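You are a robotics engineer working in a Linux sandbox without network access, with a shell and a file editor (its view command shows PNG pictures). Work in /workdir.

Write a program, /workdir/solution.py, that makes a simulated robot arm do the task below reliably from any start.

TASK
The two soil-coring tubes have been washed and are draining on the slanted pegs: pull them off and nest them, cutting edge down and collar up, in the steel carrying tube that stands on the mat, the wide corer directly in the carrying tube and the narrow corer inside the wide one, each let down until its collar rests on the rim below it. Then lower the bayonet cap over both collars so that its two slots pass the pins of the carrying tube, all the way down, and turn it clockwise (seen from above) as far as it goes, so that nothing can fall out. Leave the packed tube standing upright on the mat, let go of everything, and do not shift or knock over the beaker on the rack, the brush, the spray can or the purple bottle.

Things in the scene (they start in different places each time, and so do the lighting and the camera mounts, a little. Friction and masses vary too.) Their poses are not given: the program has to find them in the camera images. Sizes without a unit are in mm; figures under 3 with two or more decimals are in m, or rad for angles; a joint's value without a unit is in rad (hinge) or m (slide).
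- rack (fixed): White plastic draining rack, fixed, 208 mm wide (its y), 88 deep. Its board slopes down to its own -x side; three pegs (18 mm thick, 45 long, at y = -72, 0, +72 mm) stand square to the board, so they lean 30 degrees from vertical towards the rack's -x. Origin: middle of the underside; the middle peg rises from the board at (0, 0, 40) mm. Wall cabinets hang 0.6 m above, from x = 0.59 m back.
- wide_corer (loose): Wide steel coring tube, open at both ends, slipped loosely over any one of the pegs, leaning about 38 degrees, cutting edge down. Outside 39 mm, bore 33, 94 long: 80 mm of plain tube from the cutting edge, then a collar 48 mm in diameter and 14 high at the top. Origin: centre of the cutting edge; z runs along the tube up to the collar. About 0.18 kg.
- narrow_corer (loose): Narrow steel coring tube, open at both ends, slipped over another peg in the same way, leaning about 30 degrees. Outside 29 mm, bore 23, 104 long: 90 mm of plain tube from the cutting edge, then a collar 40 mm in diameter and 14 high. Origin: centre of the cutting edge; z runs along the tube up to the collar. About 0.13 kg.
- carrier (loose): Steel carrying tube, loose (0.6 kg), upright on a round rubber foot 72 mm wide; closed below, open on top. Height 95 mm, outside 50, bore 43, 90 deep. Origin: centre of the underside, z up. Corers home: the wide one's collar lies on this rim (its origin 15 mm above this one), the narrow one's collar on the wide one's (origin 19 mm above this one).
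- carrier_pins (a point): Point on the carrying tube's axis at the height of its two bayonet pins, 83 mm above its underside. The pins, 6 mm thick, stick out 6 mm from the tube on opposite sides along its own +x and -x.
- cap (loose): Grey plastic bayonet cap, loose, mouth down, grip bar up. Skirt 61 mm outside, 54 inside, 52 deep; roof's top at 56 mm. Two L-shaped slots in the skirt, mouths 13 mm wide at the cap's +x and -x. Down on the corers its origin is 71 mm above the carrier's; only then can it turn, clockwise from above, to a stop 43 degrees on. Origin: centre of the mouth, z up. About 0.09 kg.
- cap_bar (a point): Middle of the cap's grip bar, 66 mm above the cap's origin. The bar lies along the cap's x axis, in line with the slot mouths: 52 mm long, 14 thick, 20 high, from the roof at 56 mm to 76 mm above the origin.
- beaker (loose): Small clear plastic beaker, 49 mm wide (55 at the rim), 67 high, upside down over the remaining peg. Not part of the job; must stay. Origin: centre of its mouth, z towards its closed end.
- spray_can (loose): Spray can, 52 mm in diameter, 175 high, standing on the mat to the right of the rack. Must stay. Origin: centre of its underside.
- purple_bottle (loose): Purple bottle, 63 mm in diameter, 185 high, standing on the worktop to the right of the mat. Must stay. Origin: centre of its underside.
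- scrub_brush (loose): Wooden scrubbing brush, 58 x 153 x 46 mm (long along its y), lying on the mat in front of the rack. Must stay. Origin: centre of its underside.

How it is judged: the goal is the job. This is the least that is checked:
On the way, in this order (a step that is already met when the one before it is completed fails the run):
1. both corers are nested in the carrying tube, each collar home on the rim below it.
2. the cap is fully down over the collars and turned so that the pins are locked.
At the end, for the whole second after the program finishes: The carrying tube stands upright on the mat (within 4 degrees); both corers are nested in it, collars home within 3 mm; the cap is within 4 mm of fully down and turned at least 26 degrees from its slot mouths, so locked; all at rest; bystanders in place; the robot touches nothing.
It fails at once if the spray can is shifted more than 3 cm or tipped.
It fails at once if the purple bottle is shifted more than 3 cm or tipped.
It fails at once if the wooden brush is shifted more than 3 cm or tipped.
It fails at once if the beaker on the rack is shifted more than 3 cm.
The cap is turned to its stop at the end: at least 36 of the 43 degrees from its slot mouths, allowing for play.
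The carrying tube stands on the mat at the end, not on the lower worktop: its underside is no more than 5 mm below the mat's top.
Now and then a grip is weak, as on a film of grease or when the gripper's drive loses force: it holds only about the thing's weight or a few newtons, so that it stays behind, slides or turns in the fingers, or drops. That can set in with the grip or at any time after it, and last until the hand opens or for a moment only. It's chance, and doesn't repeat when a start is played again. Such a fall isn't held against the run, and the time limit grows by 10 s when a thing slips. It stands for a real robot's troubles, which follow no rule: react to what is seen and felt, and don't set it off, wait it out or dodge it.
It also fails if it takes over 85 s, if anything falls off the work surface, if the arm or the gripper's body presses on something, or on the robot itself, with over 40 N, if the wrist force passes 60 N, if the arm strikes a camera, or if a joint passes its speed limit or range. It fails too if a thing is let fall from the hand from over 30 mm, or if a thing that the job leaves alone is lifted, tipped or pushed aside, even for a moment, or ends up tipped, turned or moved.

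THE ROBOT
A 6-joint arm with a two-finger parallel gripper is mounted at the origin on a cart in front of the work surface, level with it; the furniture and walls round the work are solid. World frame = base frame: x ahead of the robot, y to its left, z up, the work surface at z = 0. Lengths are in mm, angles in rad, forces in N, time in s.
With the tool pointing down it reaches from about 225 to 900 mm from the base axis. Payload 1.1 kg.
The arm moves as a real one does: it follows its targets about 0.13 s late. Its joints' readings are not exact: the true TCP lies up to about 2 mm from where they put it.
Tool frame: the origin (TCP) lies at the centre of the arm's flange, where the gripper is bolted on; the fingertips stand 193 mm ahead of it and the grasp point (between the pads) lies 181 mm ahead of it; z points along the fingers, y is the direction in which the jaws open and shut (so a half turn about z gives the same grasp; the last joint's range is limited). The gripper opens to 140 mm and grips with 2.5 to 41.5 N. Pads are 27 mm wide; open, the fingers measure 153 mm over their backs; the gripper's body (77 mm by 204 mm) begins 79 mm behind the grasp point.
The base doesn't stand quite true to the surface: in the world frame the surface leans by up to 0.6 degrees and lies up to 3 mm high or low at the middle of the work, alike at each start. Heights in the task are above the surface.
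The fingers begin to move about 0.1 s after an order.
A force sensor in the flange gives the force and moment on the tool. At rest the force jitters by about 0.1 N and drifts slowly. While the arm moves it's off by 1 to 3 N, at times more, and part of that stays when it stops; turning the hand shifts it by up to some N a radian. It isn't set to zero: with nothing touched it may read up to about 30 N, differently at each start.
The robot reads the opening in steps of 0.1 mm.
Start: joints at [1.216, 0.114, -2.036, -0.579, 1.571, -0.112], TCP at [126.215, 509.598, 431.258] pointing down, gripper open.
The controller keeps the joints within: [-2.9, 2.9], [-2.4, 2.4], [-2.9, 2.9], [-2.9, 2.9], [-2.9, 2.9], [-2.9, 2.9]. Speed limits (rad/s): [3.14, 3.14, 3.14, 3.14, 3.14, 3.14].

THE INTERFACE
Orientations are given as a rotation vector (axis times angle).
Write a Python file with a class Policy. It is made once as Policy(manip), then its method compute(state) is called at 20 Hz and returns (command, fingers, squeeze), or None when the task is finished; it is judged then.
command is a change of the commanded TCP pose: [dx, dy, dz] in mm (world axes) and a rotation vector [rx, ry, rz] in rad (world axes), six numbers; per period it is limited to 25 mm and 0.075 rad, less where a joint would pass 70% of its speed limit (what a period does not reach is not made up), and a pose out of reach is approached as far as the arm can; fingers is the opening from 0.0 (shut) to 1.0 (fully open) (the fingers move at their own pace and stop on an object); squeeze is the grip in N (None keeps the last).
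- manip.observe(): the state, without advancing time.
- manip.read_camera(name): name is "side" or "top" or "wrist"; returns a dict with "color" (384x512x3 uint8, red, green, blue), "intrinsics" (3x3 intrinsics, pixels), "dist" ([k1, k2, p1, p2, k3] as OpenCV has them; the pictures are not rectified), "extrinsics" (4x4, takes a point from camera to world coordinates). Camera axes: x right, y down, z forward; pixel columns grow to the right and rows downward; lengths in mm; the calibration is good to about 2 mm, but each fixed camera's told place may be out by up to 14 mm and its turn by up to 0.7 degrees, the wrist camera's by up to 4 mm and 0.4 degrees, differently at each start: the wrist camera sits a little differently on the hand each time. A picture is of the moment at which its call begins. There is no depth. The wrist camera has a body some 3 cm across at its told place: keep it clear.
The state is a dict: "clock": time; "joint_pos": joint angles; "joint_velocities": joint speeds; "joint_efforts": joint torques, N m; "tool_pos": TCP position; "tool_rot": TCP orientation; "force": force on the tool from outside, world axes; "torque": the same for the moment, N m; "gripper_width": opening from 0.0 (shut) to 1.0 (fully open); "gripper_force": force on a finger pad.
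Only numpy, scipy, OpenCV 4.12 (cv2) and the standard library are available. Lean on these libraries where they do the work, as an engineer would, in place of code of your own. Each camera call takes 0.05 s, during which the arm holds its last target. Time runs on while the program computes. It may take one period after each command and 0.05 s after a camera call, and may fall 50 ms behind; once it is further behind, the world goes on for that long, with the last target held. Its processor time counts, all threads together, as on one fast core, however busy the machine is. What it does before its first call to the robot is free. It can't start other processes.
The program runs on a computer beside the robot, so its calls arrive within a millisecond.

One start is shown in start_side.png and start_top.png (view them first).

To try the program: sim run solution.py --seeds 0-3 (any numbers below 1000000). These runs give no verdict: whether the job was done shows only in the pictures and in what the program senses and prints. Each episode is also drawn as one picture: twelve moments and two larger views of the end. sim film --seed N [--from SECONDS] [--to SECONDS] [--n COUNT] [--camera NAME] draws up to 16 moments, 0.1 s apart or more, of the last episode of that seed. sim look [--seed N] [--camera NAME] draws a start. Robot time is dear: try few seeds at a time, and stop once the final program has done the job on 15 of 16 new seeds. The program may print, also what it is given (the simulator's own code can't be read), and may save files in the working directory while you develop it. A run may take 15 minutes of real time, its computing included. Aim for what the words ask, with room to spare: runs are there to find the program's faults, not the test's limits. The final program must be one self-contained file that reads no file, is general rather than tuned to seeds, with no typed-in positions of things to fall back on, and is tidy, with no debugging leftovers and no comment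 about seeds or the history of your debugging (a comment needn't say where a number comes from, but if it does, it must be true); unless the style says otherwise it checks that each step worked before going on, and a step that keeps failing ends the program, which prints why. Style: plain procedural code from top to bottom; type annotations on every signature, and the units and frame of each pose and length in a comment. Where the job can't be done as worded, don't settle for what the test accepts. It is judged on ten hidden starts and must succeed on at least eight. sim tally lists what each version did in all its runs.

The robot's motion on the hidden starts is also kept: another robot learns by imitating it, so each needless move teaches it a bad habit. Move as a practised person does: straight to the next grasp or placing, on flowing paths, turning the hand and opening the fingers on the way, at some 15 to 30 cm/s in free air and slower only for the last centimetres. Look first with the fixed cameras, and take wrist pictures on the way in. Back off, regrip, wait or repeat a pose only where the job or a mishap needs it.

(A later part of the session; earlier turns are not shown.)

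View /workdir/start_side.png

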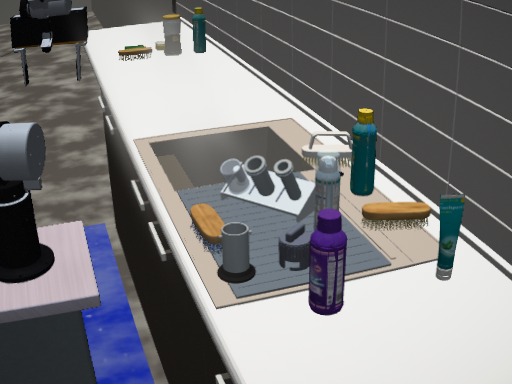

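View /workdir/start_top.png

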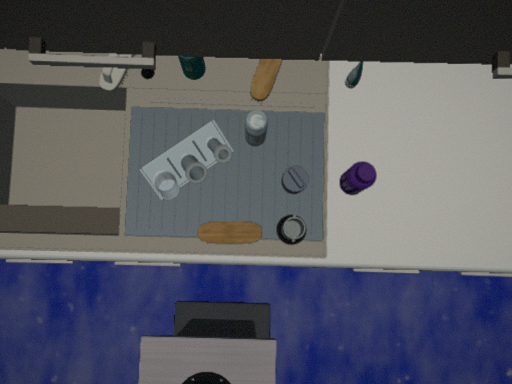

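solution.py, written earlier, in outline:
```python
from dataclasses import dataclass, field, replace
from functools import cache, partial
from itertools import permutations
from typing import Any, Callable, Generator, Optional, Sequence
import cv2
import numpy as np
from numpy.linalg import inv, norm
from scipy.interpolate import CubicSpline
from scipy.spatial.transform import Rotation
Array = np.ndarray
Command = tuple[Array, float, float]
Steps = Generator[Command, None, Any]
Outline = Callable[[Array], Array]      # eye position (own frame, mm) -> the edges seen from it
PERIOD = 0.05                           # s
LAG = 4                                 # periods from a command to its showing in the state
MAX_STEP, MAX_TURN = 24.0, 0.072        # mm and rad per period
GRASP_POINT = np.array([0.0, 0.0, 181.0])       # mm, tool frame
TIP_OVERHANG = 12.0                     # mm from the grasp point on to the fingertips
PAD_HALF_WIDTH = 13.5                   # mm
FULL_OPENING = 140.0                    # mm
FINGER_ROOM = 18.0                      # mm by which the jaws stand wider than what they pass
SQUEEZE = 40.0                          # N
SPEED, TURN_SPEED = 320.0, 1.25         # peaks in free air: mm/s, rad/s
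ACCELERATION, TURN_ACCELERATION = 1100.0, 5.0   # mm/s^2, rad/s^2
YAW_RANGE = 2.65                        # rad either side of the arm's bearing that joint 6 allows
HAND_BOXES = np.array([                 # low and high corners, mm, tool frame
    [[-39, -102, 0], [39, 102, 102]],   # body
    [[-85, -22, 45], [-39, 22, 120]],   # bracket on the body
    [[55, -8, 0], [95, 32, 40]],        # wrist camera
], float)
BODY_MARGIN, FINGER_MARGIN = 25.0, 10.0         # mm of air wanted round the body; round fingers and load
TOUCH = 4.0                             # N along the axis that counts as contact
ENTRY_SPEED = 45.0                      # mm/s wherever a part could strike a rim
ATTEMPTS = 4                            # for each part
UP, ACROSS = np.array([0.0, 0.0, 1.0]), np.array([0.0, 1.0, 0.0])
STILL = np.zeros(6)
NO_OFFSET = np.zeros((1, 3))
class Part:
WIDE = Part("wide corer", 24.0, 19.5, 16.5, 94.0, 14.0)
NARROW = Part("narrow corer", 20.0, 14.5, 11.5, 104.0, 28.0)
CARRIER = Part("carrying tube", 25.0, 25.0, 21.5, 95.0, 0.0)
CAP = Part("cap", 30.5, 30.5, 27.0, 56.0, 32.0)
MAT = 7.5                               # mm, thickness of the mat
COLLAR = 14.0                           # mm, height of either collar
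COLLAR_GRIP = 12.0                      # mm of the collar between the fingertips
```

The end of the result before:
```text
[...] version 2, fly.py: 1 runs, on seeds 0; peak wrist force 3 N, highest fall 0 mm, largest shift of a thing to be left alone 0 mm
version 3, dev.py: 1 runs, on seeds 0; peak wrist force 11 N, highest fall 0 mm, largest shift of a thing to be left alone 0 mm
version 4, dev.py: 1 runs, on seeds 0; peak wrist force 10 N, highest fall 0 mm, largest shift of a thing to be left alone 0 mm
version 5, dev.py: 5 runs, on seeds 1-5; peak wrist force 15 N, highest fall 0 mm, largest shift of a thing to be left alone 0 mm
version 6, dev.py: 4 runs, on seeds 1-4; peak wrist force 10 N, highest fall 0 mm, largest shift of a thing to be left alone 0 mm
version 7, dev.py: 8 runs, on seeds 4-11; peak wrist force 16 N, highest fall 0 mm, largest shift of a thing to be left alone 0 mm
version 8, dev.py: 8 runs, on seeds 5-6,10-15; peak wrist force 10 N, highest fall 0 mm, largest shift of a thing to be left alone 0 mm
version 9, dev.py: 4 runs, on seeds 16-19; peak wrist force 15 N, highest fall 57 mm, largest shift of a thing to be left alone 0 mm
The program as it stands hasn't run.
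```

```bash
cd /workdir && sed -n 274,364p solution.py; echo ......; sed -n 851,930p solution.py
```

```bash
cd /workdir && cat d/out.txt; cat d/used_*; python3 an.py phases 19; python3 an.py phases 17
```

View /workdir/pics/film_44_19.png

```text
    strokes += [((-24, y), (24, y), 10) for y in (-38, -34, 34, 38)]
    slope = np.tan(PEG_LEAN)
    return np.vstack([line((*a, 40 + slope * a[0]), (*b, 40 + slope * b[0]), n) for a, b, n in strokes])


def pad_outline(opening: float, eye: Array) -> Array:
    """Border of the two black finger pads in the tool frame, for an opening in mm."""
    edges = []
    for side, face in ((1, -0.1), (-1, 0.7)):
        inner, outer = side * (opening / 2 + face), side * (opening / 2 + 2.6)
        edges += [line((-10.5, inner, 191.4), (8, inner, 191.4)), line((-13.5, inner, 140), (-13.5, inner, 187)),
                  line((-10.5, outer, 136.4), (8, outer, 136.4)), line((11.1, outer, 140), (11.1, outer, 187))]
    return np.vstack(edges)


def outline_of(part: Part) -> Outline:
    """Outline of a loose corer or of the cap."""
    return cap_outline if part is CAP else partial(corer_outline, part)


# ---------------------------------------------------------------- pictures

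EDGE_DOUBT = 2.0                        # pixels; generous, as the lighting shifts whole edges at once


@dataclass
class View:
    image: Array                        # rectified colour picture
    grain: Array                        # per pixel: edge direction as (cos 2a, sin 2a) times its clarity
    hidden: Array                       # per pixel: 1 where the scene cannot be seen
    intrinsics: Array                   # pixels
    eye: Array                          # camera pose, in the frame that things are sought in
    hand: Array                         # world pose of the TCP when the picture was taken


def rectify(shot: dict, hand: Array) -> View:
    """View of a camera shot, with the lens distortion taken out; hand is the TCP's world pose."""
    border = 24                         # pixels
    height, width = shot["color"].shape[:2]
    intrinsics = np.array(shot["intrinsics"], float)
    intrinsics[:2, 2] += border
    columns, rows = cv2.initUndistortRectifyMap(
        np.array(shot["intrinsics"], float), np.array(shot["dist"], float), None, intrinsics,
        (width + 2 * border, height + 2 * border), cv2.CV_32FC1)
    image = cv2.remap(shot["color"], columns, rows, cv2.INTER_LINEAR, borderMode=cv2.BORDER_REPLICATE)
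    image = cv2.GaussianBlur(image.astype(np.float32), (0, 0), 0.6)
    outside = (columns < 2) | (columns > width - 3) | (rows < 2) | (rows > height - 3)
    shade = cv2.log(image + 15)
    dx, dy = cv2.Sobel(shade, -1, 1, 0, scale=1 / 8), cv2.Sobel(shade, -1, 0, 1, scale=1 / 8)
    xx, yy, xy = (cv2.transform(part, np.full((1, 3), 1 / 3)) for part in (dx * dx, dy * dy, dx * dy))
    total = xx + yy + 0.016 ** 2
    grain = cv2.merge([(xx - yy) / total, 2 * xy / total])
    return View(image, grain, outside.astype(np.uint8), intrinsics, np.array(shot["extrinsics"], float), hand)


def project(view: View, points: Array) -> Array:
    """Pixels of points (mm) given in the view's frame."""
    rays = apply(inv(view.eye), points) @ view.intrinsics.T
    return rays[..., :2] / np.maximum(rays[..., 2:], 1.0)


def sample(picture: Array, pixels: Array, outside: float = 0.0) -> Array:
    """Values of a picture at a two-dimensional array of pixel positions."""
    if pixels.size == 0:
        return np.zeros(pixels.shape[:2] + picture.shape[2:])
    return cv2.remap(picture, pixels.astype(np.float32), None, cv2.INTER_LINEAR, borderValue=outside)


def covered(view: View, solids: Sequence[Array]) -> View:
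    """The view with convex solids, given by points (mm, the view's frame), marked as hiding the scene."""
    hidden = view.hidden.copy()
    for points in solids:
        cv2.fillConvexPoly(hidden, cv2.convexHull(project(view, points).round().astype(np.int32)), 1)
    return replace(view, hidden=hidden)


def from_hand(view: View) -> View:
    """The same view with the tool frame as its frame, for things that move with the hand."""
    return replace(view, eye=inv(view.hand) @ view.eye)


def trace(view: View, outline: Outline, frame: Array) -> tuple[Array, Array, Array]:
    """Points (mm, own frame), pixels and pixel normals of an outline at a pose in the view's frame."""
    edges = outline(apply(inv(frame), view.eye[:3, 3]))
    pixels, ahead = project(view, apply(frame, np.stack([edges[:, :3], edges[:, :3] + 0.1 * edges[:, 3:]])))
    run = ahead - pixels
    return edges[:, :3], pixels, run[:, ::-1] * [1, -1] / (norm(run, axis=1, keepdims=True) + 1e-9)


def doubled(normals: Array) -> Array:
    """Unit normals as (cos 2a, sin 2a), which is the same for either sense of an edge."""
......
    return float(times[np.argmax(in_sight >= 0.8 * in_sight.max())]) if len(times) else 0.0


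def measure_pins(scene: Scene) -> None:
    """Turn the carrying tube's pose so that its x axis runs along the pins."""
    guess = locate(scene.pin_views, pin_outline, turned(scene.poses[CARRIER], UP, 90, 3), grid(1, 1))
    pins = fit(scene.pin_views, pin_outline, guess, (0.3, 0.3, 0.3, 0, 0, 4))
    scene.poses[CARRIER] = pose(scene.poses[CARRIER][:3, 3]) @ turn(yaw_of(pins))


def measure_on_carrier(scene: Scene, part: Part, view: View) -> bool:
    """Look for a part on the carrying tube, home or caught higher up; returns whether it is there."""
    home = home_pose(scene, part)
    if part is CAP:
        outline, guesses, lifts = cap_outline, turned(home, UP, 90, 6), (0, 15)
    else:
        outline, guesses, lifts = partial(collar_outline, part), [home], (0, 10, 25, 40, 55, 70, 80)
    guess = locate([view], outline, guesses, grid(6, 1.5, lifts))
    found = fit([view], outline, guess, (2, 2, 1, 0, 0, 4 if part is CAP else 0))
    if agreement(view, outline, found) < 0.5:
        return False
    scene.poses[part] = found
    return True


def pin_travel(view: View, cap: Array) -> float:
    """How far (rad) a pin stands along its slot in the cap at a world pose: its lit top is a bright bar there."""
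    travels, beside = np.radians(np.arange(-14.0, 60.0)), 10        # steps from the pin's middle to clear of it
    eye = bearing(apply(inv(cap), view.eye[:3, 3]))
    mouth = eye - wrap(eye - LOCK_TURN / 2, np.pi) - LOCK_TURN / 2
    top = np.array([(PIN_REACH - inset, y, 3 - CAP.home - PIN_DEPTH) for inset in (1.5, 2.2, 2.9) for y in (-1, 0, 1)])
    pixels = project(view, np.stack([apply(cap @ turn(mouth + travel), top) for travel in travels]))
    light = sample(view.image, pixels).mean((1, 2))
    ridge = light[beside:-beside] - np.maximum(light[:-2 * beside], light[2 * beside:])
    return float(travels[beside + ridge.argmax()])


# ---------------------------------------------------------------- picking up

def grips(part: Part, frame: Array) -> list[tuple[Array, float, float]]:
    """Ways to hold a part at a world pose: TCP pose in the part's frame, width (mm) and cost (as mm of crowding)."""
    def in_line(spin: float, height: float) -> Array:
        return pose((0, 0, height), (0, 0, np.radians(spin))) @ POINTING_DOWN

    if part is CAP:
        return ([(in_line(spin, TIP_OVERHANG + 3), BAR_THICKNESS, 0.0) for spin in (0, 180)]
                + [(in_line(spin, -3), 2 * CAP.radius, 9.0) for spin in range(0, 360, 15)])
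    if not is_lying(frame):
        return [(in_line(spin, TIP_OVERHANG - COLLAR_GRIP), 2 * part.top_radius, 0.0) for spin in range(0, 360, 15)]
    corner = TIP_OVERHANG * np.cos(SLANT) + PAD_HALF_WIDTH * np.sin(SLANT)      # mm past the grasp point
    slanted = turn(bearing(frame[2, :3])) @ pose((0, 0, corner - COLLAR), (0, SLANT, 0))
    return [(slanted @ in_line(spin, 0), 2 * part.top_radius, 0.0) for spin in (0, 180)]


def turn_so_far(scene: Scene, cap: Array) -> float:
    """Clockwise angle (rad) from the pins to the slot mouths of the cap at a world pose."""
    return wrap(yaw_of(scene.poses[CARRIER]) - yaw_of(cap), np.pi)


def aligning_yaw(scene: Scene, cap: Array, yaw: float) -> float:
    """Hand yaw (rad) that lines up the slots and leaves room to lock, given the cap's world pose at the present yaw."""
    aligned = yaw + turn_so_far(scene, cap)
    spare = aligned - LOCK_TURN - OVERTURN - bearing(scene.poses[CARRIER][:, 3]) + YAW_RANGE
    return aligned + np.pi * (spare < 0 and not is_home(scene, CAP))


def choose_grip(robot: Robot, scene: Scene, part: Part) -> tuple[Array, float]:
    """The grip (TCP pose in the part's frame) and width (mm) that leave the most room for the least turning."""
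    frame = scene.poses[part]
    points, bystanders = obstacles(scene, [part]), obstacles(scene, list(scene.poses))
    options = []
    for grip, width, cost in grips(part, frame):
        postures = [posture_of(frame @ grip @ pose((0, 0, -back))) for back in (0, 40)]
        cut = crowding(postures, points, width + FINGER_ROOM)
        cost += 2 * abs(postures[0][5] - robot.posture[5])
        if part is CAP:
            seated = home_pose(scene, CAP)
            aligned = aligning_yaw(scene, frame, postures[0][5])
            cost += 2 * abs(aligned - postures[0][5])
            locking = [np.r_[apply(seated @ grip, GRASP_POINT), 0, 0, aligned - share * (LOCK_TURN + OVERTURN)]
```

```text
seed 16: ran (33.38 s, 0.93 s of it while the program computed)
  peaks (forces smoothed over 0.04 s; joint_speed as a share of its limit): {'wrist_N': 12.81, 'joint_speed': 0.54}
  printed:
    LOG /workdir/d/run_23650_2447.pkl
    INJECT [['w', 'lift', 0, 60, 'soft'], ['n', 'lift', 0, 22, 'soft'], ['c', 'lock', 0, 40, 'soft']]
    6.8 held wide corer moved 19.6 deg 3.8 mm [ -1.2  -0.2 185.3]
    8.1 held wide corer moved 6.1 deg 2.8 mm [  0.5   0.1 183.1]
    15.2 held narrow corer moved 38.3 deg 1.5 mm [  1.    0.2 181.8]
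    16.5 held narrow corer moved 3.1 deg 1.1 mm [  2.1   0.  182. ]
    narrow corer: stopped 88 mm short of home, lining up again
    18.4 held narrow corer moved 2.9 deg 0.1 mm [  2.2   0.1 181.9]
    narrow corer: stopped 88 mm short of home, lining up again
    20.2 held narrow corer moved 15.5 deg 4.6 mm [  0.1  -0.3 186. ]
    narrow corer: its collar is not home
    pin 41
    DONE at 32.1
seed 17: ran (43.23 s, 0.82 s of it while the program computed)
  peaks (forces smoothed over 0.04 s; joint_speed as a share of its limit): {'wrist_N': 14.96, 'joint_speed': 0.42}
  printed:
    LOG /workdir/d/run_23650_2449.pkl
    INJECT [['c', 'lower', 12, 6, 'open']]
    cap: it slipped out of the fingers
    cap: it is not fully down
    cap: it slipped out of the fingers
    pin 37
    DONE at 41.9
seed 18: ran (33.77 s, 0.82 s of it while the program computed)
  peaks (forces smoothed over 0.04 s; joint_speed as a share of its limit): {'wrist_N': 8.73, 'joint_speed': 0.44}
  printed:
    LOG /workdir/d/run_23650_2450.pkl
    INJECT [['w', 'lift', 0, 9, 'open'], ['n', 'lower', 24, 6, 'open'], ['c', 'lift', 0, 9, 'open']]
    5.9 held wide corer moved 0.9 deg 13.0 mm [  4.1   1.7 194. ]
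    wide corer: it slipped out of the fingers
    23.9 held cap moved 12.0 deg 13.9 mm [  6.2   0.5 191.1]
    cap: it slipped out of the fingers
    pin 44
    DONE at 32.5
seed 19: ran (11.71 s, 0.96 s of it while the program computed)
  peaks (forces smoothed over 0.04 s; joint_speed as a share of its limit): {'wrist_N': 4.23, 'joint_speed': 0.48}
  printed:
    LOG /workdir/d/run_23650_2452.pkl
    INJECT [['w', 'put_in', 14, 5, 'open']]
    wide corer: it slipped out of the fingers
    stopped: there is no room for the hand round the wide corer
seed 16 drawn, picture: /workdir/pics/film_44_16.png
seed 17 drawn, picture: /workdir/pics/film_44_17.png
seed 18 drawn, picture: /workdir/pics/film_44_18.png
seed 19 drawn, picture: /workdir/pics/film_44_19.png
4 run
[['w','lift',0,9,'open'],['n','lower',24,6,'open'],['c','lift',0,9,'open']]
[['w','put_in',14,5,'open']]
[['w','lift',0,60,'soft'],['n','lift',0,22,'soft'],['c','lock',0,40,'soft']]
[['c','lower',12,6,'open']]
 0.00 job/pack/pack/pick/follow 827 ms [126.2 508.4 249.6] [-0.1  0.  76. ] w 140.0
 3.69 job/pack/pack/pick/glide/follow 40 ms [508.2  -3.  204.4] [ 18.8 -25.7   6.2] w 66.0
 4.69 job/pack/pack/pick/close_on/pause 0 ms [543.7  13.9 123.8] [ 17.9 -24.4   6.3] w 66.0
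 4.99 job/pack/pack/lift/glide/follow 1 ms [543.3  13.5 124.8] [ 17.9 -24.4   6.3] w 46.7
 5.44 job/pack/pack/put_in/follow 62 ms [515.3 -12.4 188.2] [ 17.4 -23.7   6.3] w 46.7
 6.14 job/pack/pack/put_in/glide/follow 39 ms [ 539.9 -156.6  241.4] [ 1.5 -2.7  6.3] w 46.7
 6.74 job/pack/pack/find_again/glide/follow 3 ms [ 538.9 -173.9  218. ] [-0.2 -0.4  6.3] w 37.1
 6.94 job/pack/pack/find_again/pause 0 ms [ 538.9 -173.9  218.7] [-0.2 -0.4  6.3] w 29.9
 7.24 job/pack/pack/find_again/follow 47 ms [ 537.7 -171.6  218.9] [-0.2 -0.4  6.4] w 64.6
 9.74 job/pack/pack/find_again/pause 0 ms [300.1 293.8 260. ] [ 0.   0.  44.4] w 64.7
10.04  526 ms [300.1 293.8 260. ] [ 0.   0.  44.4] w 64.7
 0.00 job/pack/pack/pick/follow 827 ms [126.2 508.4 249.6] [-0.1  0.  76. ] w 140.0
 3.54 job/pack/pack/pick/glide/follow 34 ms [425.4  50.2 204.7] [ 21.6 -23.4  12.7] w 66.0
 4.59 job/pack/pack/pick/close_on/pause 0 ms [477.   76.9 124.4] [ 20.2 -21.8  12.7] w 66.0
 4.89 job/pack/pack/lift/glide/follow 1 ms [476.5  76.5 125.5] [ 20.2 -21.8  12.7] w 46.6
 5.34 job/pack/pack/put_in/follow 43 ms [450.   48.3 188.9] [ 19.9 -21.5  12.1] w 46.6
 6.49 job/pack/pack/put_in/glide/follow 42 ms [ 418.4 -220.3  243.4] [  0.1  -1.4 -30.2] w 46.6
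 7.09 job/pack/pack/put_in/lower 33 ms [ 417.9 -234.   214.7] [ -0.8  -0.3 -32.3] w 46.6
 8.84 job/pack/pack/release_corer/let_go/pause 0 ms [ 416.9 -233.8  116.6] [ -0.8  -0.3 -32.3] w 46.6
 8.99 job/pack/pack/release_corer/glide/follow 0 ms [ 416.9 -233.8  117.7] [ -0.8  -0.3 -32.3] w 51.4
 9.49 job/pack/pack/pick/follow 47 ms [ 417.8 -228.4  199.7] [ -0.4  -0.7 -31.7] w 64.6
10.69 job/pack/pack/pick/glide/follow 33 ms [502.4   1.6 189.9] [ 20.4 -22.   -2.3] w 58.1
11.49 job/pack/pack/pick/close_on/pause 0 ms [524.6  23.7 137. ] [ 20.5 -21.6  -2.2] w 58.1
11.79 job/pack/pack/lift/glide/follow 2 ms [524.2  23.3 138. ] [ 20.5 -21.6  -2.2] w 38.5
12.24 job/pack/pack/put_in/follow 41 ms [496.7  -6.  201.7] [ 20.  -21.2  -2.5] w 38.5
13.14 job/pack/pack/put_in/glide/follow 38 ms [ 420.9 -222.8  266.5] [  0.7  -1.6 -16.4] w 38.5
13.74 job/pack/pack/put_in/lower 40 ms [ 417.3 -235.7  240.1] [ -0.5  -0.2 -17.2] w 38.5
15.54 job/pack/pack/release_corer/let_go/pause 0 ms [ 416.5 -235.7  131.8] [ -0.5  -0.2 -17.2] w 38.5
15.69 job/pack/pack/release_corer/glide/follow 2 ms [ 416.5 -235.7  132.9] [ -0.5  -0.2 -17.2] w 43.2
16.19 job/pack/pack/pick/follow 85 ms [ 416.7 -234.9  215.4] [ -0.5  -0.2 -17.7] w 56.4
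18.86 job/pack/pack/pick/glide/follow 29 ms [ 525.7 -225.5  119.3] [   0.     0.  -140.5] w 79.0
19.61 job/pack/pack/pick/close_on/pause 0 ms [ 525.3 -221.5   61.2] [   0.     0.  -139.3] w 79.0
19.91 job/pack/pack/lift/glide/follow 1 ms [ 525.3 -221.5   62.3] [   0.     0.  -139.3] w 60.1
20.41 job/pack/pack/put_in/follow 56 ms [ 524.4 -221.6  143.9] [  -0.     0.  -139.2] w 60.6
21.26 job/pack/pack/put_in/glide/follow 53 ms [ 433.4 -233.1  215.5] [  -0.     0.1 -125.1] w 60.6
21.86 job/pack/pack/put_in/lower 59 ms [ 420.8 -232.8  188.2] [   0.     0.1 -123. ] w 60.6
23.01 job/pack/pack/find_again/glide/follow 3 ms [ 421.  -232.5  139.8] [   0.     0.1 -123. ] w 51.0
23.71 job/pack/pack/find_again/pause 0 ms [ 421.1 -232.5  194.4] [   0.     0.1 -123. ] w 78.1
24.01 job/pack/pack/pick/follow 78 ms [ 421.1 -232.5  195. ] [   0.     0.1 -122.5] w 78.1
27.02 job/pack/pack/pick/glide/follow 27 ms [ 416.9 -235.5  210.8] [ 0.   0.  18.6] w 32.0
27.82 job/pack/pack/pick/close_on/pause 0 ms [ 416.2 -238.6  150.8] [-0.  -0.  18.7] w 32.0
28.12 job/pack/pack/lock 0 ms [ 416.2 -238.6  150.8] [-0.  -0.  18.5] w 13.9
29.72 job/pack/pack/lock/pause 0 ms [ 416.  -239.5  150.8] [ -0.    0.  -38.1] w 13.9
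29.82 job/pack/pack/release_cap/let_go/pause 0 ms [ 416.  -239.5  150.8] [ -0.    0.  -38.1] w 13.9
29.97 job/pack/pack/release_cap/glide/follow 0 ms [ 416.  -239.5  151.9] [ -0.    0.  -38.1] w 18.6
30.97 job/pack/pack/release_cap/pause 0 ms [ 450.1 -258.6  199.4] [  8.5  15.  -29.5] w 31.8
31.07 job/pack/pack/find_again/glide/follow 49 ms [ 450.9 -259.1  202.4] [  8.5  15.  -29.5] w 31.8
31.27 job/pack/pack/find_again/pause 0 ms [ 451.4 -259.4  204.2] [  8.5  15.  -29.5] w 31.8
31.57 job/pack/pack/pick/follow 67 ms [ 449.8 -258.5  206.9] [  8.1  14.3 -30. ] w 31.8
32.37 job/pack/pack/pick/glide/follow 33 ms [ 415.1 -239.8  213.2] [ -0.    0.  -39.6] w 32.0
33.17 job/pack/pack/pick/close_on/pause 0 ms [ 415.2 -240.1  149.8] [ -0.    0.  -38.2] w 32.0
33.47 job/pack/pack/lift/glide/follow 0 ms [ 415.2 -240.1  151. ] [ -0.    0.  -38.2] w 13.9
33.82 job/pack/pack/find_again/glide/follow 2 ms [ 415.2 -240.1  198.3] [ -0.    0.  -38.2] w 7.8
34.12 job/pack/pack/find_again/pause 0 ms [ 415.2 -240.1  221.2] [ -0.    0.  -38.2] w 29.2
34.42 job/pack/pack/pick/glide/follow 112 ms [ 415.2 -240.1  217.3] [ -0.    0.  -37.8] w 31.8
35.42 job/pack/pack/pick/close_on/pause 0 ms [ 415.1 -239.9  150.1] [ -0.    0.  -36.9] w 32.0
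35.73 job/pack/pack/lift/glide/follow 1 ms [ 415.1 -239.9  151.2] [ -0.    0.  -36.9] w 13.9
36.23 job/pack/pack/put_in/follow 56 ms [ 415.2 -239.7  231.1] [  0.   -0.  -35.7] w 13.9
37.02 job/pack/pack/put_in/glide/follow 46 ms [ 419.8 -231.7  238. ] [ 0.1 -0.2  8.1] w 13.9
37.62 job/pack/pack/put_in/lower 48 ms [ 420.1 -230.9  207.2] [ 0.1 -0.2 11.2] w 13.9
39.12 job/pack/pack/lock 0 ms [ 419.4 -231.2  153.2] [ 0.1 -0.2 11. ] w 13.9
40.52 job/pack/pack/lock/pause 0 ms [ 420.1 -231.8  153.2] [ -0.1  -0.2 -38.8] w 13.9
40.62 job/pack/pack/release_cap/let_go/pause 0 ms [ 420.1 -231.8  153.2] [ -0.1  -0.2 -38.8] w 13.9
40.77 job/pack/pack/release_cap/glide/follow 0 ms [ 420.1 -231.8  154.3] [ -0.1  -0.2 -38.8] w 18.6
41.77 job/pack/pack/release_cap/pause 0 ms [ 453.9 -251.9  202.1] [  8.5  15.  -29.5] w 31.8
41.88  57 ms [ 453.9 -251.9  202.1] [  8.5  15.  -29.5] w 31.8
```

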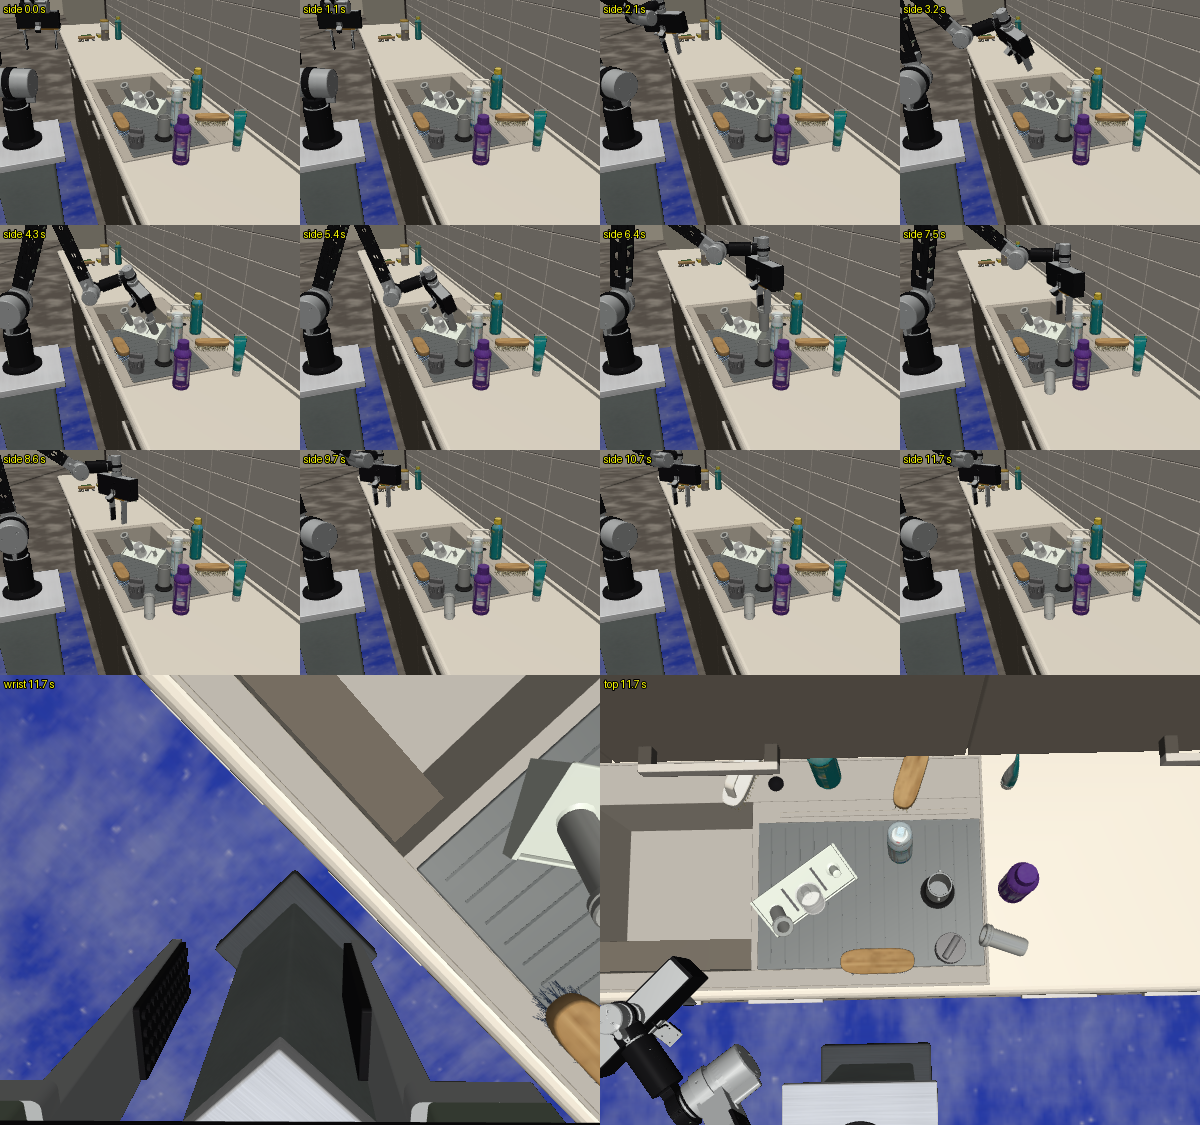

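```bash
cd /workdir && cat > t19.py <<'P'
import numpy as np,cv2,solution as S,an
from solution import *
L=an.load(19);shots=[l for l in L if l[0]=='shot']
top,side=[rectify(s[2],s[3]) for s in shots[:2]]
sc=survey(top,side)
f=find_fallen(sc,WIDE,rectify(shots[-1][2],shots[-1][3]));print(f)
for p,fr in sc.poses.items():print(p.name,fr[:3,3])
sc.poses[WIDE]=f
pts=obstacles(sc,[WIDE])
for g,w,c in grips(WIDE,f):
    P=[posture_of(f@g@pose((0,0,-b))) for b in (0,40)];print(P[0][:3],np.degrees(P[0][3:]),crowding(P,pts,w+18),[crowding(P,b,w+18) for b in sc.bystanders],strain(P[0]))
v=rectify(shots[-1][2],shots[-1][3]);im=v.image[...,::-1].astype(np.uint8).copy();im=cv2.resize(im,None,fx=2,fy=2)
for u in trace(v,outline_of(WIDE),f)[1]: cv2.circle(im,tuple((u*2).astype(int).tolist()),1,(0,0,255),-1)
cv2.imwrite('d/a.png',im)
P
python3 t19.py; python3 an.py fits 17 22 45
```

View /workdir/d/a.png

```text
[[   0.    -1.     0.3  459.5]
 [   0.1    0.3    0.9 -242.8]
 [  -1.     0.     0.1   31.5]
 [   0.     0.     0.     1. ]]
wide corer [548.9  27.8 124.2]
narrow corer [463.7 143.9 135.6]
carrying tube [ 550.  -155.   102.5]
cap [ 430.  -177.5   63.5]
[ 460.7 -239.1   31.7] [ -30.2    9.8 -108. ] 31.03143706470309 [4.130118349631278, 0.0, 0.0, 0.0, 0.0, 0.0] 3.515842745403682
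[ 460.7 -239.1   31.7] [-30.2   9.8  72. ] 31.031437064703148 [4.130118349631179, 0.0, 0.0, 0.0, 0.0, 0.0] 4.3381388885708
24.06 measure_on_car n1 [ 417.2 -234.4  135.2] axis [0. 0.] yaw 18.6 d [0.4 0.4 0.2] score 0.80
27.07 measure        n1 [ 416.  -238.7  135.4] axis [0. 0.] yaw 18.6 d [-0.2 -0.3  0.2] score 0.90
27.42 measure        n2 [ 416.2 -238.6  135.8] axis [0. 0.] yaw 18.7 d [0.2 0.1 0.4] score 0.85
31.12 measure_on_car n1 [ 415.3 -239.5  134.7] axis [0. 0.] yaw -40.3 d [ 1.5 -1.7 -0.3] score 0.74
31.62 measure_on_car n1 [ 415.2 -239.6  134.7] axis [0. 0.] yaw -40.5 d [ 1.4 -1.8 -0.3] score 0.75
32.42 measure        n1 [ 415.  -240.4  134.7] axis [0. 0.] yaw -36.3 d [ 0.8 -0.7  0. ] score 0.73
32.77 measure        n2 [ 415.2 -240.1  134.8] axis [0. 0.] yaw -38.2 d [ 0.3 -0.7  0.1] score 0.77
34.47 measure_on_car n1 [ 415.2 -239.7  134.9] axis [0. 0.] yaw -40.5 d [-0.1 -1.8 -0.1] score 0.72
34.58 measure        n1 [ 414.9 -240.1  135. ] axis [0. 0.] yaw -35.6 d [ 0.7 -0.5  0. ] score 0.76
35.02 measure        n2 [ 415.1 -239.9  135.1] axis [0. 0.] yaw -36.9 d [ 0.2 -0.8  0.1] score 0.78
36.27 measure_held   n1 [ -0.6   0.7 197.2] axis [ 0.2 -0.1] yaw -0.2 d [ 0.2  0.2 -0. ] score 0.78
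36.27 measure_held   n1 [ -0.9   0.3 209.2] axis [-13.8  -0.1] yaw -0.0 d [-0.2 -0.2 -0. ] score 0.75
37.08 measure_held   n1 [ -0.6   0.8 197.2] axis [ 0.2 -0. ] yaw -0.4 d [-0.   0.1  0. ] score 0.75
37.08 measure_held   n1 [  2.5   0.8 195.2] axis [-14.8  -0.1] yaw -0.5 d [0.1 0.1 0. ] score 0.74
37.08 measure_socket n1 [ 414.8 -233.1  103. ] axis [0. 0.] yaw 11.9 d [ 0.  -0.2 -0. ] score 0.40
37.67 measure_held   n1 [ -0.6   0.9 197.2] axis [ 0.2 -0. ] yaw -0.7 d [-0.   0.1 -0. ] score 0.76
37.67 measure_held   n1 [  0.3   1.1 193.1] axis [ 1.2 -0.1] yaw -0.2 d [-0.1  0.3 -0. ] score 0.85
37.67 measure_socket n1 [ 413.3 -228.5  103. ] axis [0. 0.] yaw 11.9 d [ 0.5  0.3 -0. ] score 0.40
41.92 measure_on_car n1 [ 418.4 -232.3  135. ] axis [0. 0.] yaw -36.5 d [ 0.1 -0.4  0. ] score 0.81
```

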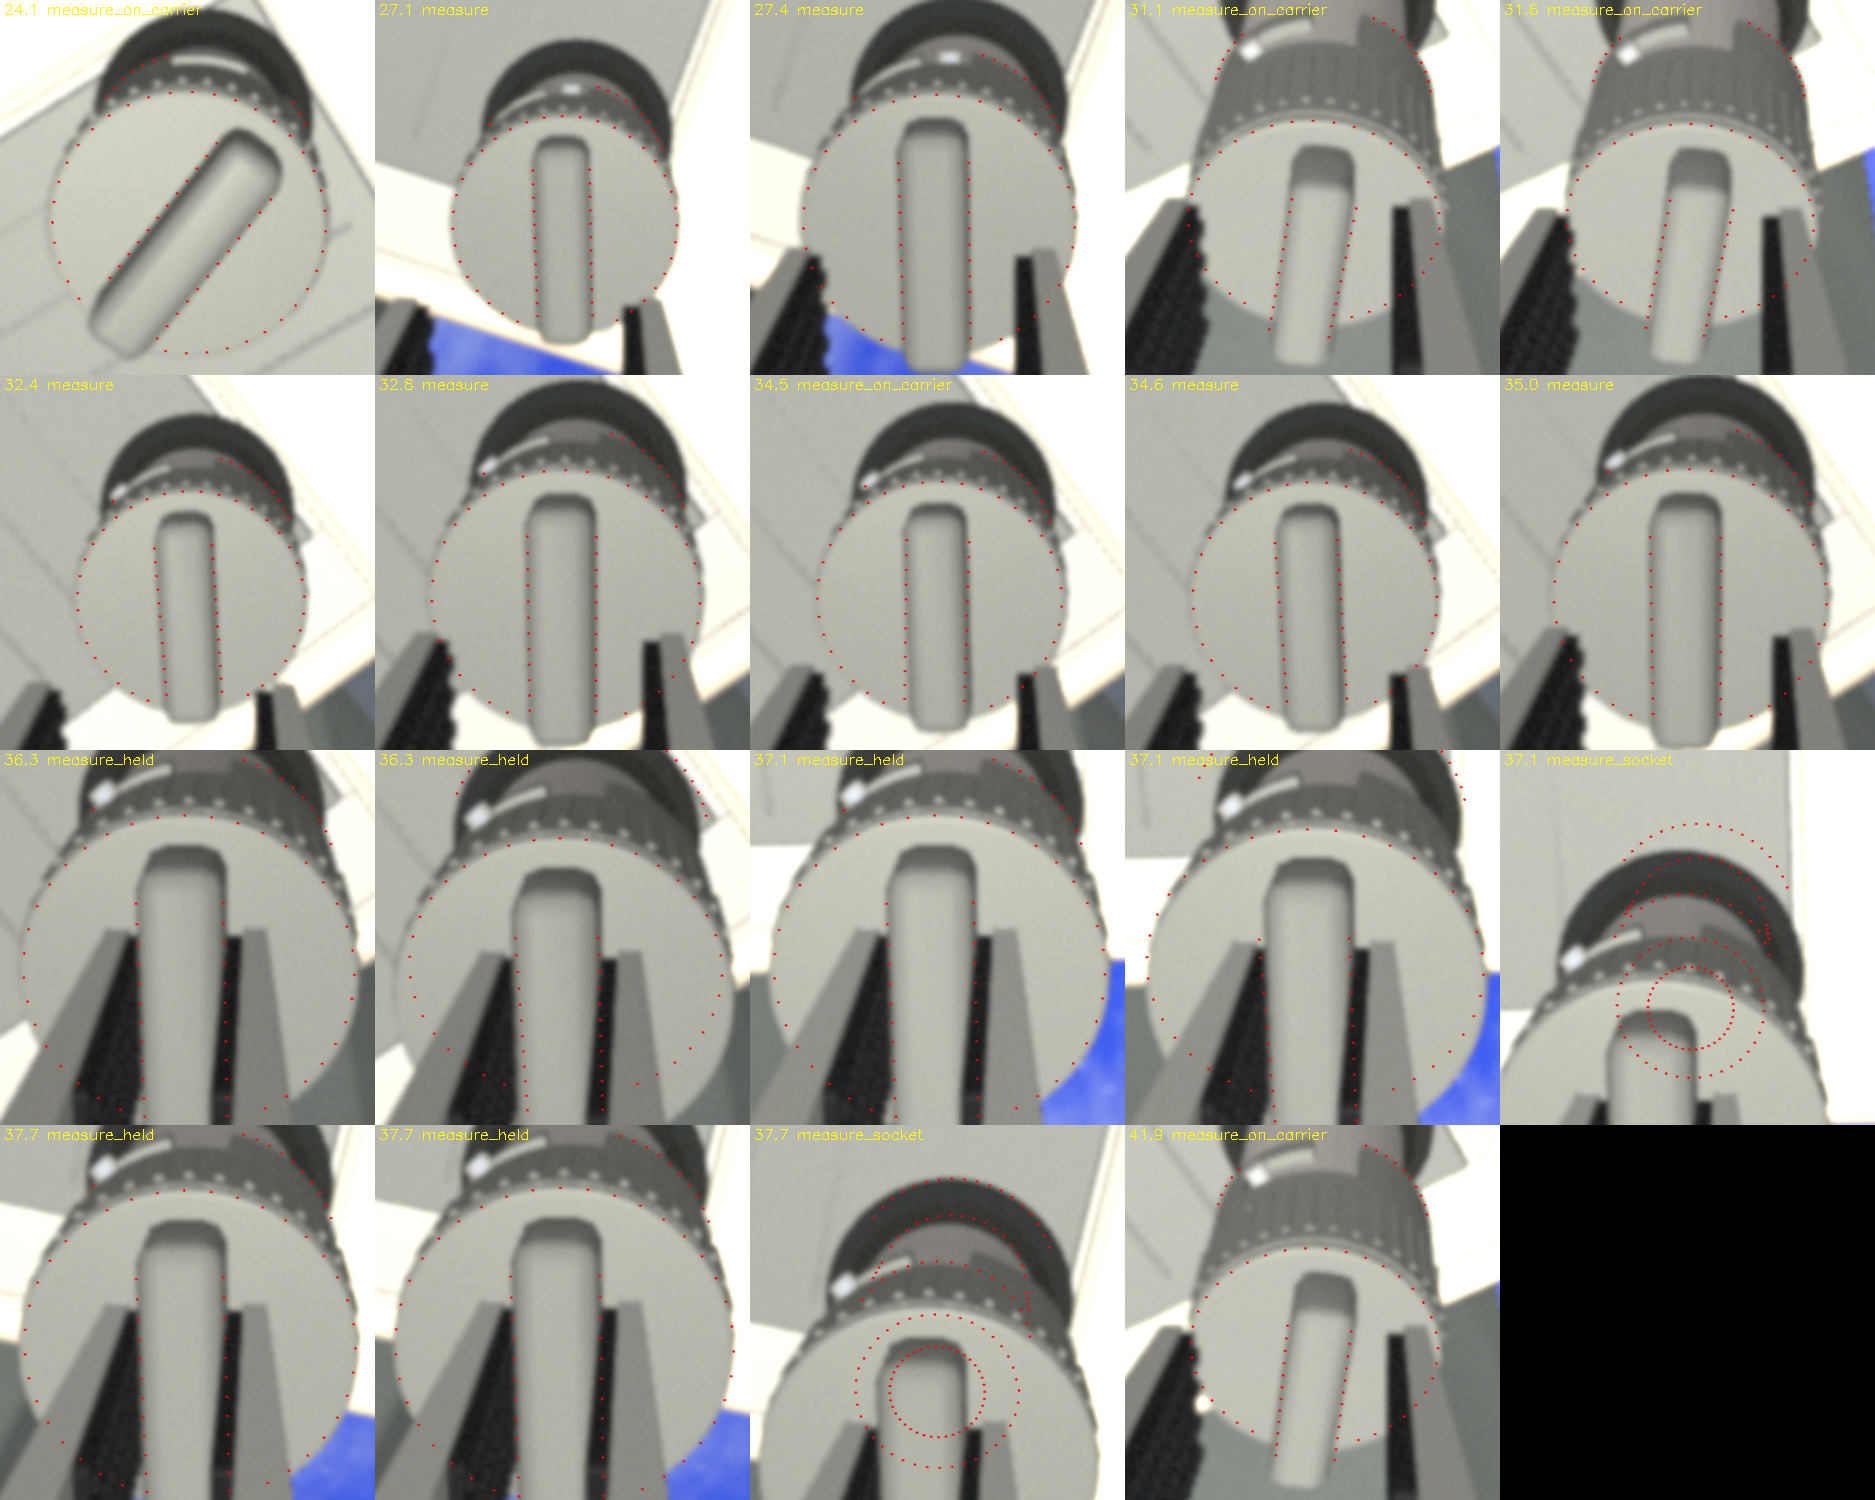

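```bash
cd /workdir && python3 an.py fits 16 13.5 24; python3 an.py phases 16 | sed -n 9,40p;  python3 an.py ticks 16 16.9 18.0 | awk 'NR%2'
```

View /workdir/d/a.png

```text
13.97 measure_held   n1 [ -0.4  -0.1 181.9] axis [ 0.8 -0. ] yaw -30.0 d [-0.3 -0.4 -0.3] score 0.92
15.22 measure_held   n1 [  0.5   0.3 181.5] axis [4.5 0.2] yaw -30.1 d [-0.1  0.3 -0.4] score 0.54
15.22 measure_held   n1 [  1.    0.2 181.8] axis [39.1  0.1] yaw -36.6 d [ 0.4  0.3 -0.1] score 0.77
15.22 measure_socket n1 [ 530.7 -218.5  102.7] axis [0. 0.] yaw 0.0 d [-1.   0.1  0. ] score 0.75
16.52 measure_held   n1 [  2.1   0.  182. ] axis [42.2 -0.1] yaw -38.0 d [ 0.1 -0.2  0.2] score 0.70
16.52 measure_held   n1 [  4.5   0.5 177.7] axis [46.1  0.4] yaw -39.7 d [-0.5  0.3 -0.1] score 0.73
16.52 measure_socket n1 [ 531.7 -216.4  102.7] axis [0. 0.] yaw 0.0 d [-0.   0.1  0. ] score 0.86
18.38 measure_held   n1 [  2.2   0.1 181.9] axis [45.1 -0.7] yaw -39.5 d [ 0.1  0.  -0.1] score 0.69
18.38 measure_held   n1 [  4.1   0.5 178. ] axis [48.5 -0.1] yaw -41.1 d [0.  0.4 0. ] score 0.70
18.38 measure_socket n1 [ 532.1 -215.6  102.7] axis [0. 0.] yaw 0.0 d [ 0.5 -0.3 -0. ] score 0.86
20.18 measure_held   n1 [  2.3   0.1 181.9] axis [41.7 -0.9] yaw -37.9 d [ 0.1  0.1 -0. ] score 0.69
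20.18 measure_held   n1 [  0.1  -0.3 186. ] axis [29.6 -1.9] yaw -33.9 d [-0.  -0.3  0.1] score 0.88
20.18 measure_socket n1 [ 531.5 -216.5  102.7] axis [0. 0.] yaw 0.0 d [ 0.4 -0.9  0. ] score 0.76
23.38 measure_on_car n1 [ 528.4 -218.1  140.4] axis [0. 0.] yaw 0.0 d [-0.  -0.1 -0.3] score 0.68
23.98 measure_on_car n1 [ 530.5 -217.6  130.4] axis [0. 0.] yaw 0.0 d [-1.   0.4 -0.3] score 0.78
10.37 job/pack/pack/release_corer/glide/follow 1 ms [ 528.4 -219.7  117. ] [  7.3 -12.7  27.5] w 51.6
10.87 job/pack/pack/pick/follow 40 ms [ 509.3 -226.3  196.7] [  7.5 -12.8  27.3] w 64.8
12.37 job/pack/pack/pick/glide/follow 35 ms [440.1  72.2 188.7] [ 20.2 -22.1  12.3] w 58.1
13.17 job/pack/pack/pick/close_on/pause 0 ms [463.7  93.3 135.1] [ 20.2 -21.5  12.4] w 58.1
13.47 job/pack/pack/lift/glide/follow 3 ms [463.2  92.9 136.1] [ 20.2 -21.5  12.4] w 38.8
13.92 job/pack/pack/put_in/follow 37 ms [438.5  65.  199.9] [ 19.9 -21.3  12. ] w 39.6
15.17 job/pack/pack/put_in/glide/follow 75 ms [ 527.8 -210.9  268.7] [  0.1  -2.4 -16.6] w 38.8
16.47 job/pack/pack/put_in/lower 89 ms [ 528.3 -218.   240.2] [-12.2 -38.3 -17.6] w 38.8
17.58 job/pack/pack/put_in/glide/follow 0 ms [ 527.6 -216.6  218.3] [-12.7 -40.3 -17.6] w 38.8
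18.33 job/pack/pack/put_in/lower 75 ms [ 528.5 -216.3  238.1] [-12.8 -41.4 -17.6] w 38.8
19.38 job/pack/pack/put_in/glide/follow 3 ms [ 528.1 -216.   218.3] [-12.9 -43.2 -17.6] w 38.8
20.13 job/pack/pack/put_in/lower 74 ms [ 528.9 -215.9  242.5] [-12.4 -42.1 -17.6] w 38.8
22.68 job/pack/pack/release_corer/let_go/pause 0 ms [ 528.8 -217.   132.2] [ -7.  -28.8 -17.6] w 38.8
22.83 job/pack/pack/release_corer/glide/follow 0 ms [ 528.3 -216.8  133.2] [ -7.  -28.8 -17.6] w 43.5
23.33 job/pack/pack/find_again/glide/follow 27 ms [ 489.2 -207.3  203.8] [ -7.  -28.8 -17.6] w 56.7
23.63 job/pack/pack/find_again/pause 1 ms [ 483.8 -206.   213.6] [ -7.  -28.8 -17.6] w 56.7
23.93 job/pack/pack/pick/follow 93 ms [ 481.4 -204.4  212.9] [ -6.8 -27.6 -17.6] w 56.7
24.83 job/pack/pack/pick/glide/follow 29 ms [ 423.4 -167.7  139.5] [  0.    0.  -17.9] w 32.0
25.63 job/pack/pack/pick/close_on/pause 0 ms [ 421.9 -167.7   78.5] [ -0.    0.  -17.1] w 32.0
25.93 job/pack/pack/lift/glide/follow 2 ms [ 421.9 -167.7   79.6] [ -0.    0.  -17.1] w 13.9
26.43 job/pack/pack/put_in/follow 24 ms [ 425.7 -169.4  161.5] [ -0.   -0.  -17.5] w 13.9
27.03 job/pack/pack/put_in/glide/follow 22 ms [ 518.1 -211.1  229.5] [ -0.1  -0.1 -27. ] w 13.9
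27.68 job/pack/pack/put_in/lower 54 ms [ 531.7 -217.4  206.1] [ -0.2  -0.2 -28.4] w 13.9
29.28 job/pack/pack/lock 0 ms [ 531.1 -217.7  150.3] [ -0.2  -0.2 -28.6] w 13.9
30.68 job/pack/pack/lock/pause 0 ms [ 531.2 -217.7  150.3] [ -0.2   0.  -78.4] w 14.1
30.78 job/pack/pack/release_cap/let_go/pause 0 ms [ 531.2 -217.7  150.3] [ -0.2   0.  -78.4] w 14.1
30.93 job/pack/pack/release_cap/glide/follow 0 ms [ 531.2 -217.7  151.4] [ -0.2   0.  -78.4] w 18.6
31.93 job/pack/pack/release_cap/pause 0 ms [ 545.  -255.3  199.4] [ 16.1   5.9 -69.8] w 32.1
32.03  52 ms [ 545.  -255.3  199.4] [ 16.1   5.9 -69.8] w 32.1
16.93 [ 528.3 -216.4  232.8] [-12.7 -40.1 -17.6] cmd- [-0.4 -0.2 -8.4] F [ 6.8 -0.3  5.8] M [-1.  33.8 17.3] w 38.8 g 40 pack/pack/put_in/lower 0
17.03 [ 528.4 -216.4  229.1] [-12.8 -40.4 -17.6] cmd- [-0.5 -0.2 -9.1] F [ 7.  -0.1  6.5] M [-1.1 30.8 18. ] w 38.8 g 40 pack/pack/put_in/lower 0
17.13 [ 528.5 -216.5  225. ] [-12.8 -40.4 -17.6] cmd- [-0.9 -0.1 -9.5] F [6.7 0.2 6.4] M [-0.4 30.9 17.8] w 38.8 g 40 pack/pack/put_in/lower 0
17.23 [ 528.3 -216.4  220.3] [-12.8 -40.4 -17.6] cmd- [-0.7 -0.1 -9.3] F [ 7.5 -0.6  6.9] M [-1.3 30.7 17.7] w 38.8 g 40 pack/pack/put_in/lower 0
17.33 [ 528.9 -216.6  217.7] [-12.9 -40.8 -17.6] cmd- [-1.3  0.  -3. ] F [ 5.1  0.6 15.6] M [-18.4 -59.2  23.6] w 38.8 g 40 pack/pack/put_in/lower 0
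17.43 [ 529.7 -216.9  217.3] [-13.  -41.1 -17.5] cmd- [-2.1  0.3 -3. ] F [ 4.5  1.1 19.4] M [-28.8 -95.   27.4] w 38.8 g 40 pack/pack/put_in/lower 0
17.53 [ 529.2 -216.7  217.6] [-12.9 -40.9 -17.5] cmd- [-1.7  0.2 -0.5] F [ 5.5  0.6 13.3] M [-20.5 -32.6  19.9] w 38.8 g 40 pack/pack/put_in/lower 0
17.63 [ 528.9 -216.7  217.7] [-12.9 -40.7 -17.6] cmd- [-1.4  0.1  3.7] F [ 6.4  0.1 11.4] M [-21.  -19.4  17.3] w 38.8 g 40 pack/pack/put_in/glide/follow 0
17.73 [ 528.1 -216.4  218.4] [-12.7 -40.3 -17.6] cmd- [-0.6 -0.1 13.1] F [ 7.8 -0.1  6. ] M [-1.8 25.4 19.5] w 38.8 g 40 pack/pack/put_in/glide/follow 0
17.83 [ 527.1 -215.9  223. ] [-12.6 -40.1 -17.7] cmd- [ 0.4 -0.7 19.7] F [ 7.4 -0.2  5.8] M [ 1.3 35.2 17.6] w 38.8 g 40 pack/pack/put_in/glide/follow 0
17.93 [ 526.8 -215.7  233.3] [-12.6 -40.1 -17.7] cmd- [ 0.7 -0.9 17.4] F [ 7.2 -0.8  6.6] M [-1.4 32.2 18.8] w 38.8 g 40 pack/pack/put_in/glide/follow 0
```

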